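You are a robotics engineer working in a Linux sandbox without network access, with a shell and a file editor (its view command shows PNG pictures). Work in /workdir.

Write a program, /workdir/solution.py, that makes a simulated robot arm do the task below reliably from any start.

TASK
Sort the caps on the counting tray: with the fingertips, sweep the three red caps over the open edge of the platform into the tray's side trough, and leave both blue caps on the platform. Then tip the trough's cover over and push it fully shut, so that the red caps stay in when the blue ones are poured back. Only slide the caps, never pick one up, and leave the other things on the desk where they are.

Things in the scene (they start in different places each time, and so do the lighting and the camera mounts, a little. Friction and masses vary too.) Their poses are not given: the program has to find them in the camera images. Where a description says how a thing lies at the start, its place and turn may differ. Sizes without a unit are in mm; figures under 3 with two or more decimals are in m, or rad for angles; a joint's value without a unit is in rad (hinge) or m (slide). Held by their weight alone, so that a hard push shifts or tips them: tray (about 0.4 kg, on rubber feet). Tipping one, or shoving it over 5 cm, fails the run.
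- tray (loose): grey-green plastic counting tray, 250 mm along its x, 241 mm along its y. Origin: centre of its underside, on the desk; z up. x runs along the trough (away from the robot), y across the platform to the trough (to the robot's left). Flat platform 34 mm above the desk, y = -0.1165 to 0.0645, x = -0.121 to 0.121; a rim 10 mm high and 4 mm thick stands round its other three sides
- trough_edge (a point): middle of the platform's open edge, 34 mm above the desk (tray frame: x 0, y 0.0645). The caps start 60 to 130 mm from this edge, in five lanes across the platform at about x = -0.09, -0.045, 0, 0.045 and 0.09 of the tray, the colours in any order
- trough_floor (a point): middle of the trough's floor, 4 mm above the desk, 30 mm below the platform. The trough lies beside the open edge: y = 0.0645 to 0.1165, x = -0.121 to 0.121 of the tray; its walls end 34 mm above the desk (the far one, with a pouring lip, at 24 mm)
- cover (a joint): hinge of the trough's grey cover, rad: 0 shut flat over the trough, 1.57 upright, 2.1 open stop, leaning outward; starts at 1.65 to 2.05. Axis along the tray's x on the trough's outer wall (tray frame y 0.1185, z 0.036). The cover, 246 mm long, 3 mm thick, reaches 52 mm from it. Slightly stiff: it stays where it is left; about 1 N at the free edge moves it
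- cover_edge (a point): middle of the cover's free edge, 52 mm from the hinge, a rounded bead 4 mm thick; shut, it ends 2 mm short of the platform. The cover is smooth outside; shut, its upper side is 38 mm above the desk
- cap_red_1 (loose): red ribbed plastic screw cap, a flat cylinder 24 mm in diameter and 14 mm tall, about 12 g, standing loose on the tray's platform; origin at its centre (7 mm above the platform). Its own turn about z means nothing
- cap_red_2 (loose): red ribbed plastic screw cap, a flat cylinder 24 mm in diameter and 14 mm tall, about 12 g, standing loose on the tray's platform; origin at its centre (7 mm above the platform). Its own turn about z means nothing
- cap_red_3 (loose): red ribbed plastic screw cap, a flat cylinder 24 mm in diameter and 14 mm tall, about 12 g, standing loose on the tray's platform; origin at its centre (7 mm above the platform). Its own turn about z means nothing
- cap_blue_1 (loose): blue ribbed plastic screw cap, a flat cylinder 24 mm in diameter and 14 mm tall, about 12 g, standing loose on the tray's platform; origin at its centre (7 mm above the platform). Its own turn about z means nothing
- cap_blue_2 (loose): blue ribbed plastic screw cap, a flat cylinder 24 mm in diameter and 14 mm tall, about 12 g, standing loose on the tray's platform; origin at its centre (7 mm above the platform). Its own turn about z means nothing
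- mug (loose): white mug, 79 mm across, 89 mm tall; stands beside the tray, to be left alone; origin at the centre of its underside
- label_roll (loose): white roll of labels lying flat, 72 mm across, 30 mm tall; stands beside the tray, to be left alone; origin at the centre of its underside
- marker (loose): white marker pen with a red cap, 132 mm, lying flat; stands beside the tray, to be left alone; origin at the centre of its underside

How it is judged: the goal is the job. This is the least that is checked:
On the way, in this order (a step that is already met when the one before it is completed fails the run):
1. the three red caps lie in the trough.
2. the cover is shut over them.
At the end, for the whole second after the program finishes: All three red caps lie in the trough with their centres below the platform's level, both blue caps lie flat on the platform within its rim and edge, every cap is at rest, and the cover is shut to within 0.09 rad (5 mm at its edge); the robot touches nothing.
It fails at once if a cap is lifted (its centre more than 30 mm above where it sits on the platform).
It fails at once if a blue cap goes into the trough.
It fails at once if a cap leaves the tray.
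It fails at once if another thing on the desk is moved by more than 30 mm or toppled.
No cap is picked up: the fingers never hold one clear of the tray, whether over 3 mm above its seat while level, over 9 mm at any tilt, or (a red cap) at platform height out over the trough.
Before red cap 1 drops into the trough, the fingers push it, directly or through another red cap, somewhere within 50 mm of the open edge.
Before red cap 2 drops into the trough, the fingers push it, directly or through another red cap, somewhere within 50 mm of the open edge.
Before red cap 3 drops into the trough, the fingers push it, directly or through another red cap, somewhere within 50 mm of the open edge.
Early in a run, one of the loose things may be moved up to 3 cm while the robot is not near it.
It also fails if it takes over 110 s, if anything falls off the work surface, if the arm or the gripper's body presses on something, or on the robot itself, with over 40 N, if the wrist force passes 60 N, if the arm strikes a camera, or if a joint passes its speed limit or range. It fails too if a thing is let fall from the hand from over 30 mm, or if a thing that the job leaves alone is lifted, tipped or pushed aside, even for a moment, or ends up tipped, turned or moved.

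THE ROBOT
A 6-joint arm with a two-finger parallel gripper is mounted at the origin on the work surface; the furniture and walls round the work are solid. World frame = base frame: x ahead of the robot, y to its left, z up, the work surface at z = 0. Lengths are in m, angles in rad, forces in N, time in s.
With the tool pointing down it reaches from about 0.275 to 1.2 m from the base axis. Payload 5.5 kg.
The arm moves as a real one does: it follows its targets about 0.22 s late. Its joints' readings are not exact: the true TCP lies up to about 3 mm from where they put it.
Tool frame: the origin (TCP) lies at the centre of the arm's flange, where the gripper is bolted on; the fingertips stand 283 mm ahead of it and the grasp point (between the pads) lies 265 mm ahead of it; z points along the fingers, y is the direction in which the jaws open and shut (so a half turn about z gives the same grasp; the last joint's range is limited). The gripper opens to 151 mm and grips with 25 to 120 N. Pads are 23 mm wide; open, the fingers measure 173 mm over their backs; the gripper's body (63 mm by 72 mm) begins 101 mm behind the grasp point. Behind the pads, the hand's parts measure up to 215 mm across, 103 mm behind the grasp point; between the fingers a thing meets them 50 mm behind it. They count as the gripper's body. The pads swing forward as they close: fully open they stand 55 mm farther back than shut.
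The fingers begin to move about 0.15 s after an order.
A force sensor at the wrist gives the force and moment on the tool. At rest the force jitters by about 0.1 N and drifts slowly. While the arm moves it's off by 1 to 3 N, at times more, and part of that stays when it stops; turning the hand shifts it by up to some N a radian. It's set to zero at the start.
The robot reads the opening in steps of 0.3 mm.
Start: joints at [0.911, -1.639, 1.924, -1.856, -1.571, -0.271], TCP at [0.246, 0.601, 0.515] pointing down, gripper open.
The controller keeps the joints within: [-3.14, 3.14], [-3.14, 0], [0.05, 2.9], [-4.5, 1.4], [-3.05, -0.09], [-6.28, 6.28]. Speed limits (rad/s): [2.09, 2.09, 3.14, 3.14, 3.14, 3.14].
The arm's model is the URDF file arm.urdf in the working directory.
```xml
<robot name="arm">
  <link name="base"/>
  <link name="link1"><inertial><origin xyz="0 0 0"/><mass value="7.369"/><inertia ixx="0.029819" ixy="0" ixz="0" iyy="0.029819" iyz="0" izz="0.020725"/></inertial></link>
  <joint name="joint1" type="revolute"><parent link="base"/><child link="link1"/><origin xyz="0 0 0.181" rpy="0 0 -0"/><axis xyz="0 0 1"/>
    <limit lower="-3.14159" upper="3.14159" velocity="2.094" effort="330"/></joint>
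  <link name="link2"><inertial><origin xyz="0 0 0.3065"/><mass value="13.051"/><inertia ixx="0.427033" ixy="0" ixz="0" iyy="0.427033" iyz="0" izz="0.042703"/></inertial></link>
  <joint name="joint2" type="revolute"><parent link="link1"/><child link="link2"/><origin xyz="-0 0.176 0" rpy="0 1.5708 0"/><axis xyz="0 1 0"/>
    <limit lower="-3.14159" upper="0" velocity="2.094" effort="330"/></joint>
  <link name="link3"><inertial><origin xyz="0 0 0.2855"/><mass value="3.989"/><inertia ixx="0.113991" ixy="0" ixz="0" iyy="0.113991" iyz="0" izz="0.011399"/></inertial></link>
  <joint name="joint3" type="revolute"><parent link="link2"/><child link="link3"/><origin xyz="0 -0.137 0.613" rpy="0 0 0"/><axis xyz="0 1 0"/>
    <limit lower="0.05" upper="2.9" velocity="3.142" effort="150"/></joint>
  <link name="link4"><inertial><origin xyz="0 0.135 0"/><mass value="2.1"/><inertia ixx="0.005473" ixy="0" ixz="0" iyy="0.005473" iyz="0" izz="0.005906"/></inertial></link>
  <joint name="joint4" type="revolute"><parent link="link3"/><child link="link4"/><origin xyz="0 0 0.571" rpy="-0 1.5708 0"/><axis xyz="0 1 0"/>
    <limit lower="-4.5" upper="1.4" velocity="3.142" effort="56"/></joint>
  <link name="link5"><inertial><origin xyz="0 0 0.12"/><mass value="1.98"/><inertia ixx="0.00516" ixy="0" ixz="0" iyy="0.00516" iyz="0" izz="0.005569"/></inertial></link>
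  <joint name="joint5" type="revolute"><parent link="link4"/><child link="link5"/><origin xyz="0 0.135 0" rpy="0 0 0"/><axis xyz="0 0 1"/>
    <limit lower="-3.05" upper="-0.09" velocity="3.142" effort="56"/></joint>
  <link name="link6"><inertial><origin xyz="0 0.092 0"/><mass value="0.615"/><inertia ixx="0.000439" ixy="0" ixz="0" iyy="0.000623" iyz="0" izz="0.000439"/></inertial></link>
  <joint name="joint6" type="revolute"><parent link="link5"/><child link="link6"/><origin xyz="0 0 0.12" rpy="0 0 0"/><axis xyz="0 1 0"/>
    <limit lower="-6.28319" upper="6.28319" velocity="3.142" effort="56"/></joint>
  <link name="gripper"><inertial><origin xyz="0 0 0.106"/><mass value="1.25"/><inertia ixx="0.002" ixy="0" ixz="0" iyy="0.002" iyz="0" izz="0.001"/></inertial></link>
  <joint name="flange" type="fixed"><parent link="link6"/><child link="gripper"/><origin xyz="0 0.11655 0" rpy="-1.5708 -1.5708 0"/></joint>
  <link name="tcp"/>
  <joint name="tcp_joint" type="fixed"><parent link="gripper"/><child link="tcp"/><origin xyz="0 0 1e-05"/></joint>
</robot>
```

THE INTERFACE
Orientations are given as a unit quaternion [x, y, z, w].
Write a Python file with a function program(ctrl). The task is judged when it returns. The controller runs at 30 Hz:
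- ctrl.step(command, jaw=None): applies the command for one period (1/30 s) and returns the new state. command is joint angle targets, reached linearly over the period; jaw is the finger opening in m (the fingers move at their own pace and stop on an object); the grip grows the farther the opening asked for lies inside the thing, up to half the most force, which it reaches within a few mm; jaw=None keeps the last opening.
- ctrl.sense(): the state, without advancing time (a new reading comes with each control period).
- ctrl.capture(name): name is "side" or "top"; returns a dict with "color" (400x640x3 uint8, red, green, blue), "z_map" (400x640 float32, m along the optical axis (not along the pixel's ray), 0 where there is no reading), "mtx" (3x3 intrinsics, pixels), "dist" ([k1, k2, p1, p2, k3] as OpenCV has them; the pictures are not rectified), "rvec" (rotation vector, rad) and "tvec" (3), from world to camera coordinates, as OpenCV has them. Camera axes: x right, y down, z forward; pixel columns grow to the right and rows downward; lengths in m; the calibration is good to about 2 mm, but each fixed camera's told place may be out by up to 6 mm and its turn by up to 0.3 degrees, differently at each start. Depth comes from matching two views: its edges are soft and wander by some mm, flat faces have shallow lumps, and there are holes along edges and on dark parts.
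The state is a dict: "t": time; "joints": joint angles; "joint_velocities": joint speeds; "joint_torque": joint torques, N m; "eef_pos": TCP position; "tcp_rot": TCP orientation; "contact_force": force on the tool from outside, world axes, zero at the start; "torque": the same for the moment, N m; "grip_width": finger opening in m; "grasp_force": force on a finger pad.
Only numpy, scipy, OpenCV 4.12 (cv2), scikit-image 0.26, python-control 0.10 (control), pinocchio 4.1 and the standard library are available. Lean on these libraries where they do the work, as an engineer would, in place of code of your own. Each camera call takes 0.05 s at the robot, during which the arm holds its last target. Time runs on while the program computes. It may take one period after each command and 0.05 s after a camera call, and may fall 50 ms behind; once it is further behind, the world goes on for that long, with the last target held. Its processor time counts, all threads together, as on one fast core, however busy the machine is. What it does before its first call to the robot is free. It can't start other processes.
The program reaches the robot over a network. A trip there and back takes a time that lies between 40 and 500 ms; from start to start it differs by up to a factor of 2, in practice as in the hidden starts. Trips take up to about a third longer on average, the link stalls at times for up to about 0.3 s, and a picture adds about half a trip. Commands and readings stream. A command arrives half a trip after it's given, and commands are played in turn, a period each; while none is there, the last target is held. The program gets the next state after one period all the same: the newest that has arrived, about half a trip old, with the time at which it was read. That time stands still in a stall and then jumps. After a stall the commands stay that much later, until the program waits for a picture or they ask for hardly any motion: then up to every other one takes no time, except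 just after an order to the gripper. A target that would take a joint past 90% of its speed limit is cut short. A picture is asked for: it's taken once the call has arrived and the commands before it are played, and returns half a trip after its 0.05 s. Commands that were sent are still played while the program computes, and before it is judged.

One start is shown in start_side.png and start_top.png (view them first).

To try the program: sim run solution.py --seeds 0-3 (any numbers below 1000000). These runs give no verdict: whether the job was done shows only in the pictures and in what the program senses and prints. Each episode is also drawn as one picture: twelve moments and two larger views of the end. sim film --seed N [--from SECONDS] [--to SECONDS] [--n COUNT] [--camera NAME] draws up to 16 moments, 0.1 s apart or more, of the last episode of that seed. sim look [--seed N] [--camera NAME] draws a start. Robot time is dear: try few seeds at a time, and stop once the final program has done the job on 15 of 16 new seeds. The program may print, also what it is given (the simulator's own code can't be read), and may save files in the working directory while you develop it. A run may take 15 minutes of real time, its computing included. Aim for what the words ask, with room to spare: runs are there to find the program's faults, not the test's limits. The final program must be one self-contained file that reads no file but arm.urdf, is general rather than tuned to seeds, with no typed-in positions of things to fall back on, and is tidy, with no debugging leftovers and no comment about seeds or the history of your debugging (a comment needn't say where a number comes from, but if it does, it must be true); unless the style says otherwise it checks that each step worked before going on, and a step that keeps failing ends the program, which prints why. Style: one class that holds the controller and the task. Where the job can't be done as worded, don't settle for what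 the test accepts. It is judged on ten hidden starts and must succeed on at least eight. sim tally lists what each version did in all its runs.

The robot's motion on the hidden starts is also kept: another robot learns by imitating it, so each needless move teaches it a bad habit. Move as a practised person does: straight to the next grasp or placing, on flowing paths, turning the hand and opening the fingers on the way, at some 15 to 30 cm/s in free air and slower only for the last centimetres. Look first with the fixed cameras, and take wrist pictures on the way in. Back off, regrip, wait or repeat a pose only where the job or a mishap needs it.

View /workdir/start_side.png

View /workdir/start_top.png

```bash
cd /workdir; ls -la; sim --help; sim run --help; sim film --help; sim look --help; nproc; python -V
```

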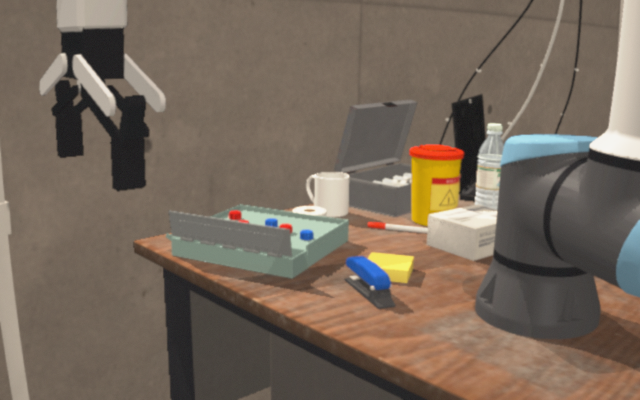

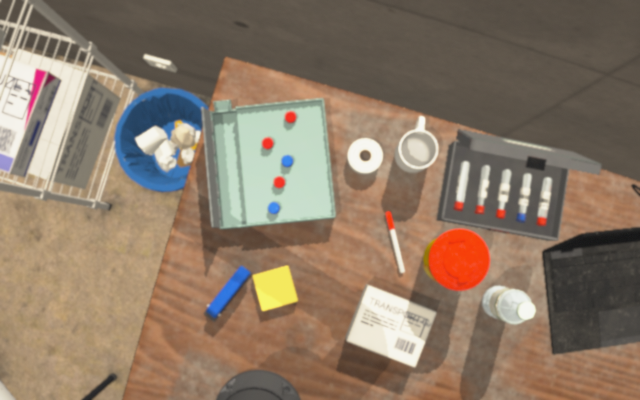

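```text
total 628
drwxr-xr-x  3 agent agent   4096 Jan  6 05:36 .
drwxr-xr-x 23 root  root    4096 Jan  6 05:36 ..
-rw-r--r--  1 agent agent   2861 Jan  1  1970 arm.urdf
drwxr-xr-x  2 agent agent   4096 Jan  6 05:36 pics
-rw-r--r--  1 agent agent 319386 Jan  1  1970 start_side.png
-rw-r--r--  1 agent agent 306751 Jan  1  1970 start_top.png
usage: sim [-h] {run,look,film,tally} ...

positional arguments:
  {run,look,film,tally}

options:
  -h, --help            show this help message and exit
usage: sim run [-h] [--seeds SEEDS] [--film] program

positional arguments:
  program

options:
  -h, --help     show this help message and exit
  --seeds SEEDS
  --film
usage: sim film [-h] [--seed SEED] [--from START] [--to STOP] [--n N]
                [--camera CAMERA]

options:
  -h, --help       show this help message and exit
  --seed SEED
  --from START
  --to STOP
  --n N
  --camera CAMERA
usage: sim look [-h] [--seed SEED] [--camera CAMERA]

options:
  -h, --help       show this help message and exit
  --seed SEED
  --camera CAMERA
4
Python 3.13.15
```

```bash
cd /workdir; mkdir -p data; cat > grab.py <<'E'
import numpy as np, pickle, os, time
def program(ctrl):
    s=ctrl.sense()
    d={'s':s}
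    for n in ('top','side'):
        d[n]=ctrl.capture(n); print(n, ctrl.sense()['t'])
    d['top2']=ctrl.capture('top')
    i=len(os.listdir('data'))
    pickle.dump(d,open(f'data/g_{time.time_ns()}.pkl','wb'))
    print(s)
    for n in ('top','side'):
        print({k:v for k,v in d[n].items() if k not in('color','z_map')})
E
sim run grab.py --seeds 0-5; ls -la data pics
```

```text
seed 0: ran (3.31 s)
  peaks (forces smoothed over 0.04 s; joint_speed as a share of its limit): {'wrist_N': 0.03, 'joint_speed': 0.0}
  printed:
    top 0.4833
    side 1.1417
    {'t': 0.0, 'joints': array([ 0.91099844, -1.63870061,  1.92420262, -1.85629942, -1.57080039,
           -0.27100392]), 'joint_velocities': array([ 0.00080333, -0.00028273, -0.00057858, -0.00119126,  0.0001575 ,
           -0.00020669]), 'joint_torque': array([ 3.26567002e-02, -4.04402471e+01, -4.71463431e+01, -4.56345548e+00,
           -1.36426806e-02,  1.68489118e-02]), 'eef_pos': array([0.24641091, 0.6014984 , 0.51520944]), 'tcp_rot': array([8.30383247e-01, 5.57192663e-01, 1.15719761e-06, 1.75761163e-06]), 'contact_force': array([0., 0., 0.]), 'torque': array([-7.98158269e-05, -1.12303418e-03,  6.79335057e-04]), 'grasp_force': 0.0, 'grip_width': 0.150699}
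    {'mtx': array([[663.94733926,   0.        , 317.88152479],
           [  0.        , 663.94733926, 200.64680941],
           [  0.        ,   0.        ,   1.        ]]), 'dist': array([-0.19092477,  0.        ,  0.        ,  0.        ,  0.        ]), 'rvec': array([ 2.18436447, -2.17837922,  0.08881879]), 'tvec': array([-0.08444022,  0.47977443,  1.35721751])}
    {'mtx': array([[686.69494984,   0.        , 319.30490884],
           [  0.        , 686.69494984, 206.89297204],
           [  0.        ,   0.        ,   1.        ]]), 'dist': array([-0.21693449,  0.        ,  0.        ,  0.        ,  0.        ]), 'rvec': array([ 0.58955929, -2.15064195,  1.68353212]), 'tvec': array([0.33251647, 0.14903883, 1.03053708])}
seed 1: ran (3.21 s)
  peaks (forces smoothed over 0.04 s; joint_speed as a share of its limit): {'wrist_N': 0.03, 'joint_speed': 0.0}
  printed:
    top 0.425
    side 1.05
    {'t': 0.0, 'joints': array([ 0.91100023, -1.63869897,  1.92420011, -1.85630121, -1.57079988,
           -0.27099917]), 'joint_velocities': array([-1.39062075e-05,  2.93358419e-04, -4.04282441e-04, -7.48595710e-04,
            2.43159956e-03,  8.24473792e-04]), 'joint_torque': array([ 4.18071189e-02, -4.04955796e+01, -4.71254586e+01, -4.55718900e+00,
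            3.29858167e-02,  3.92649351e-02]), 'eef_pos': array([0.24641067, 0.60150003, 0.5152103 ]), 'tcp_rot': array([8.30384070e-01, 5.57191437e-01, 2.33281382e-06, 1.10092893e-06]), 'contact_force': array([0., 0., 0.]), 'torque': array([0.01301661, 0.00867724, 0.0049048 ]), 'grasp_force': 0.0, 'grip_width': 0.150699}
    {'mtx': array([[663.94733926,   0.        , 317.88152479],
           [  0.        , 663.94733926, 200.64680941],
           [  0.        ,   0.        ,   1.        ]]), 'dist': array([-0.19092477,  0.        ,  0.        ,  0.        ,  0.        ]), 'rvec': array([ 2.17515891, -2.21720014,  0.06736142]), 'tvec': array([-0.09231474,  0.4478145 ,  1.36364258])}
    {'mtx': array([[686.69494984,   0.        , 319.30490884],
           [  0.        , 686.69494984, 206.89297204],
           [  0.        ,   0.        ,   1.        ]]), 'dist': array([-0.21693449,  0.        ,  0.        ,  0.        ,  0.        ]), 'rvec': array([ 0.58586226, -2.18581788,  1.67499499]), 'tvec': array([0.33031613, 0.15005125, 1.04131141])}
seed 2: ran (3.08 s)
  peaks (forces smoothed over 0.04 s; joint_speed as a share of its limit): {'wrist_N': 0.03, 'joint_speed': 0.0}
  printed:
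    top 0.4
    side 1.0
    {'t': 0.0, 'joints': array([ 0.91100265, -1.63869891,  1.92420127, -1.85629959, -1.57080184,
           -0.27099773]), 'joint_velocities': array([-0.00016128, -0.00044449,  0.0013564 , -0.00027302,  0.00185897,
           -0.00107566]), 'joint_torque': array([ 3.28082864e-02, -4.05327747e+01, -4.71479921e+01, -4.56429667e+00,
           -9.81385547e-03, -3.04250557e-02]), 'eef_pos': array([0.2464091 , 0.6015001 , 0.51520929]), 'tcp_rot': array([8.30383798e-01, 5.57191842e-01, 1.29431387e-06, 2.47376257e-06]), 'contact_force': array([0., 0., 0.]), 'torque': array([-0.00019982,  0.00189103,  0.00142601]), 'grasp_force': 0.0, 'grip_width': 0.150699}
    {'mtx': array([[663.94733926,   0.        , 317.88152479],
           [  0.        , 663.94733926, 200.64680941],
           [  0.        ,   0.        ,   1.        ]]), 'dist': array([-0.19092477,  0.        ,  0.        ,  0.        ,  0.        ]), 'rvec': array([ 2.14770168, -2.21220736,  0.07964177]), 'tvec': array([-0.08159017,  0.46683271,  1.38432888])}
    {'mtx': array([[686.69494984,   0.        , 319.30490884],
           [  0.        , 686.69494984, 206.89297204],
           [  0.        ,   0.        ,   1.        ]]), 'dist': array([-0.21693449,  0.        ,  0.        ,  0.        ,  0.        ]), 'rvec': array([ 0.59005666, -2.15184222,  1.66423156]), 'tvec': array([0.36364972, 0.15735069, 1.02114464])}
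seed 3: ran (3.1 s)
  peaks (forces smoothed over 0.04 s; joint_speed as a share of its limit): {'wrist_N': 0.03, 'joint_speed': 0.0}
  printed:
    top 0.4083
    side 1.0083
    {'t': 0.0, 'joints': array([ 0.91100091, -1.63869923,  1.92419948, -1.85629979, -1.57079747,
           -0.27100011]), 'joint_velocities': array([-3.55901188e-04,  6.75501564e-04,  7.34218326e-04, -3.77732359e-05,
            9.09428073e-04, -7.98134516e-04]), 'joint_torque': array([-2.50860630e-03, -4.05952663e+01, -4.71574983e+01, -4.51695658e+00,
            1.00981229e-02, -6.08082594e-03]), 'eef_pos': array([0.24641   , 0.60150031, 0.51521072]), 'tcp_rot': array([8.30383618e-01, 5.57192110e-01, 1.70819080e-06, 3.53744367e-08]), 'contact_force': array([0., 0., 0.]), 'torque': array([-0.01024725,  0.001605  ,  0.00781174]), 'grasp_force': 0.0, 'grip_width': 0.150699}
    {'mtx': array([[663.94733926,   0.        , 317.88152479],
           [  0.        , 663.94733926, 200.64680941],
           [  0.        ,   0.        ,   1.        ]]), 'dist': array([-0.19092477,  0.        ,  0.        ,  0.        ,  0.        ]), 'rvec': array([ 2.17414322, -2.20173232,  0.06571771]), 'tvec': array([-0.09045444,  0.46076188,  1.38466214])}
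    {'mtx': array([[686.69494984,   0.        , 319.30490884],
           [  0.        , 686.69494984, 206.89297204],
           [  0.        ,   0.        ,   1.        ]]), 'dist': array([-0.21693449,  0.        ,  0.        ,  0.        ,  0.        ]), 'rvec': array([ 0.66504962, -2.15463284,  1.68304628]), 'tvec': array([0.34112727, 0.16569519, 1.02865755])}
seed 4: ran (2.83 s)
  peaks (forces smoothed over 0.04 s; joint_speed as a share of its limit): {'wrist_N': 0.03, 'joint_speed': 0.0}
  printed:
    top 0.3583
    side 0.8833
    {'t': 0.0, 'joints': array([ 0.91100066, -1.63869889,  1.92420076, -1.85629835, -1.57079951,
           -0.27100024]), 'joint_velocities': array([ 8.32039041e-05,  3.64879277e-04,  2.68743960e-04, -1.22692250e-03,
            5.97437513e-04,  7.44281535e-05]), 'joint_torque': array([ 2.54494066e-02, -4.05655145e+01, -4.71576873e+01, -4.54756322e+00,
           -4.75505299e-02, -2.31203956e-02]), 'eef_pos': array([0.24641008, 0.60149977, 0.51520947]), 'tcp_rot': array([8.30383654e-01, 5.57192056e-01, 5.75816089e-07, 1.48594864e-06]), 'contact_force': array([0., 0., 0.]), 'torque': array([ 0.00181778, -0.00339986,  0.01590967]), 'grasp_force': 0.0, 'grip_width': 0.150699}
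    {'mtx': array([[663.94733926,   0.        , 317.88152479],
           [  0.        , 663.94733926, 200.64680941],
           [  0.        ,   0.        ,   1.        ]]), 'dist': array([-0.19092477,  0.        ,  0.        ,  0.        ,  0.        ]), 'rvec': array([ 2.14703653, -2.21832081,  0.09756748]), 'tvec': array([-0.08957484,  0.48727043,  1.34746344])}
    {'mtx': array([[686.69494984,   0.        , 319.30490884],
           [  0.        , 686.69494984, 206.89297204],
           [  0.        ,   0.        ,   1.        ]]), 'dist': array([-0.21693449,  0.        ,  0.        ,  0.        ,  0.        ]), 'rvec': array([ 0.64478728, -2.15586074,  1.69633994]), 'tvec': array([0.33875356, 0.17936981, 1.03763747])}
seed 5: ran (2.57 s)
  peaks (forces smoothed over 0.04 s; joint_speed as a share of its limit): {'wrist_N': 0.03, 'joint_speed': 0.0}
  printed:
    top 0.3
    side 0.7083
    {'t': 0.0, 'joints': array([ 0.91100104, -1.6387008 ,  1.9242003 , -1.85630253, -1.57079917,
           -0.27100249]), 'joint_velocities': array([ 5.33490585e-04,  1.33226324e-03,  2.87343110e-05, -1.75419542e-03,
            1.50711691e-03, -2.25267401e-04]), 'joint_torque': array([ 2.96232280e-02, -4.06428515e+01, -4.71999518e+01, -4.52811459e+00,
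           -5.88757984e-02,  1.96153697e-02]), 'eef_pos': array([0.24640981, 0.60149988, 0.51521148]), 'tcp_rot': array([8.30382918e-01, 5.57193153e-01, 3.62938269e-06, 2.94418025e-07]), 'contact_force': array([0., 0., 0.]), 'torque': array([-0.01531132, -0.00538516, -0.00130627]), 'grasp_force': 0.0, 'grip_width': 0.150699}
    {'mtx': array([[663.94733926,   0.        , 317.88152479],
           [  0.        , 663.94733926, 200.64680941],
           [  0.        ,   0.        ,   1.        ]]), 'dist': array([-0.19092477,  0.        ,  0.        ,  0.        ,  0.        ]), 'rvec': array([ 2.15623663, -2.19925761,  0.09919544]), 'tvec': array([-0.08965815,  0.47123135,  1.3771435 ])}
    {'mtx': array([[686.69494984,   0.        , 319.30490884],
           [  0.        , 686.69494984, 206.89297204],
           [  0.        ,   0.        ,   1.        ]]), 'dist': array([-0.21693449,  0.        ,  0.        ,  0.        ,  0.        ]), 'rvec': array([ 0.58149899, -2.16824805,  1.66642448]), 'tvec': array([0.35135315, 0.14315664, 1.01772707])}
6 run
data:
total 31520
drwxr-xr-x 2 agent agent    4096 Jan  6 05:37 .
drwxr-xr-x 4 agent agent    4096 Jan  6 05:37 ..
-rw-r--r-- 1 agent agent 5378031 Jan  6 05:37 g_1799213840394926765.pkl
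-rw-r--r-- 1 agent agent 5378031 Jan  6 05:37 g_1799213840401319218.pkl
-rw-r--r-- 1 agent agent 5378031 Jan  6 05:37 g_1799213840547996768.pkl
-rw-r--r-- 1 agent agent 5378031 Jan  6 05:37 g_1799213840560295406.pkl
-rw-r--r-- 1 agent agent 5378031 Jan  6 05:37 g_1799213847055512750.pkl
-rw-r--r-- 1 agent agent 5378031 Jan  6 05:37 g_1799213847482168759.pkl

pics:
total 8
drwxr-xr-x 2 agent agent 4096 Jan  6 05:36 .
drwxr-xr-x 4 agent agent 4096 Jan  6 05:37 ..
```

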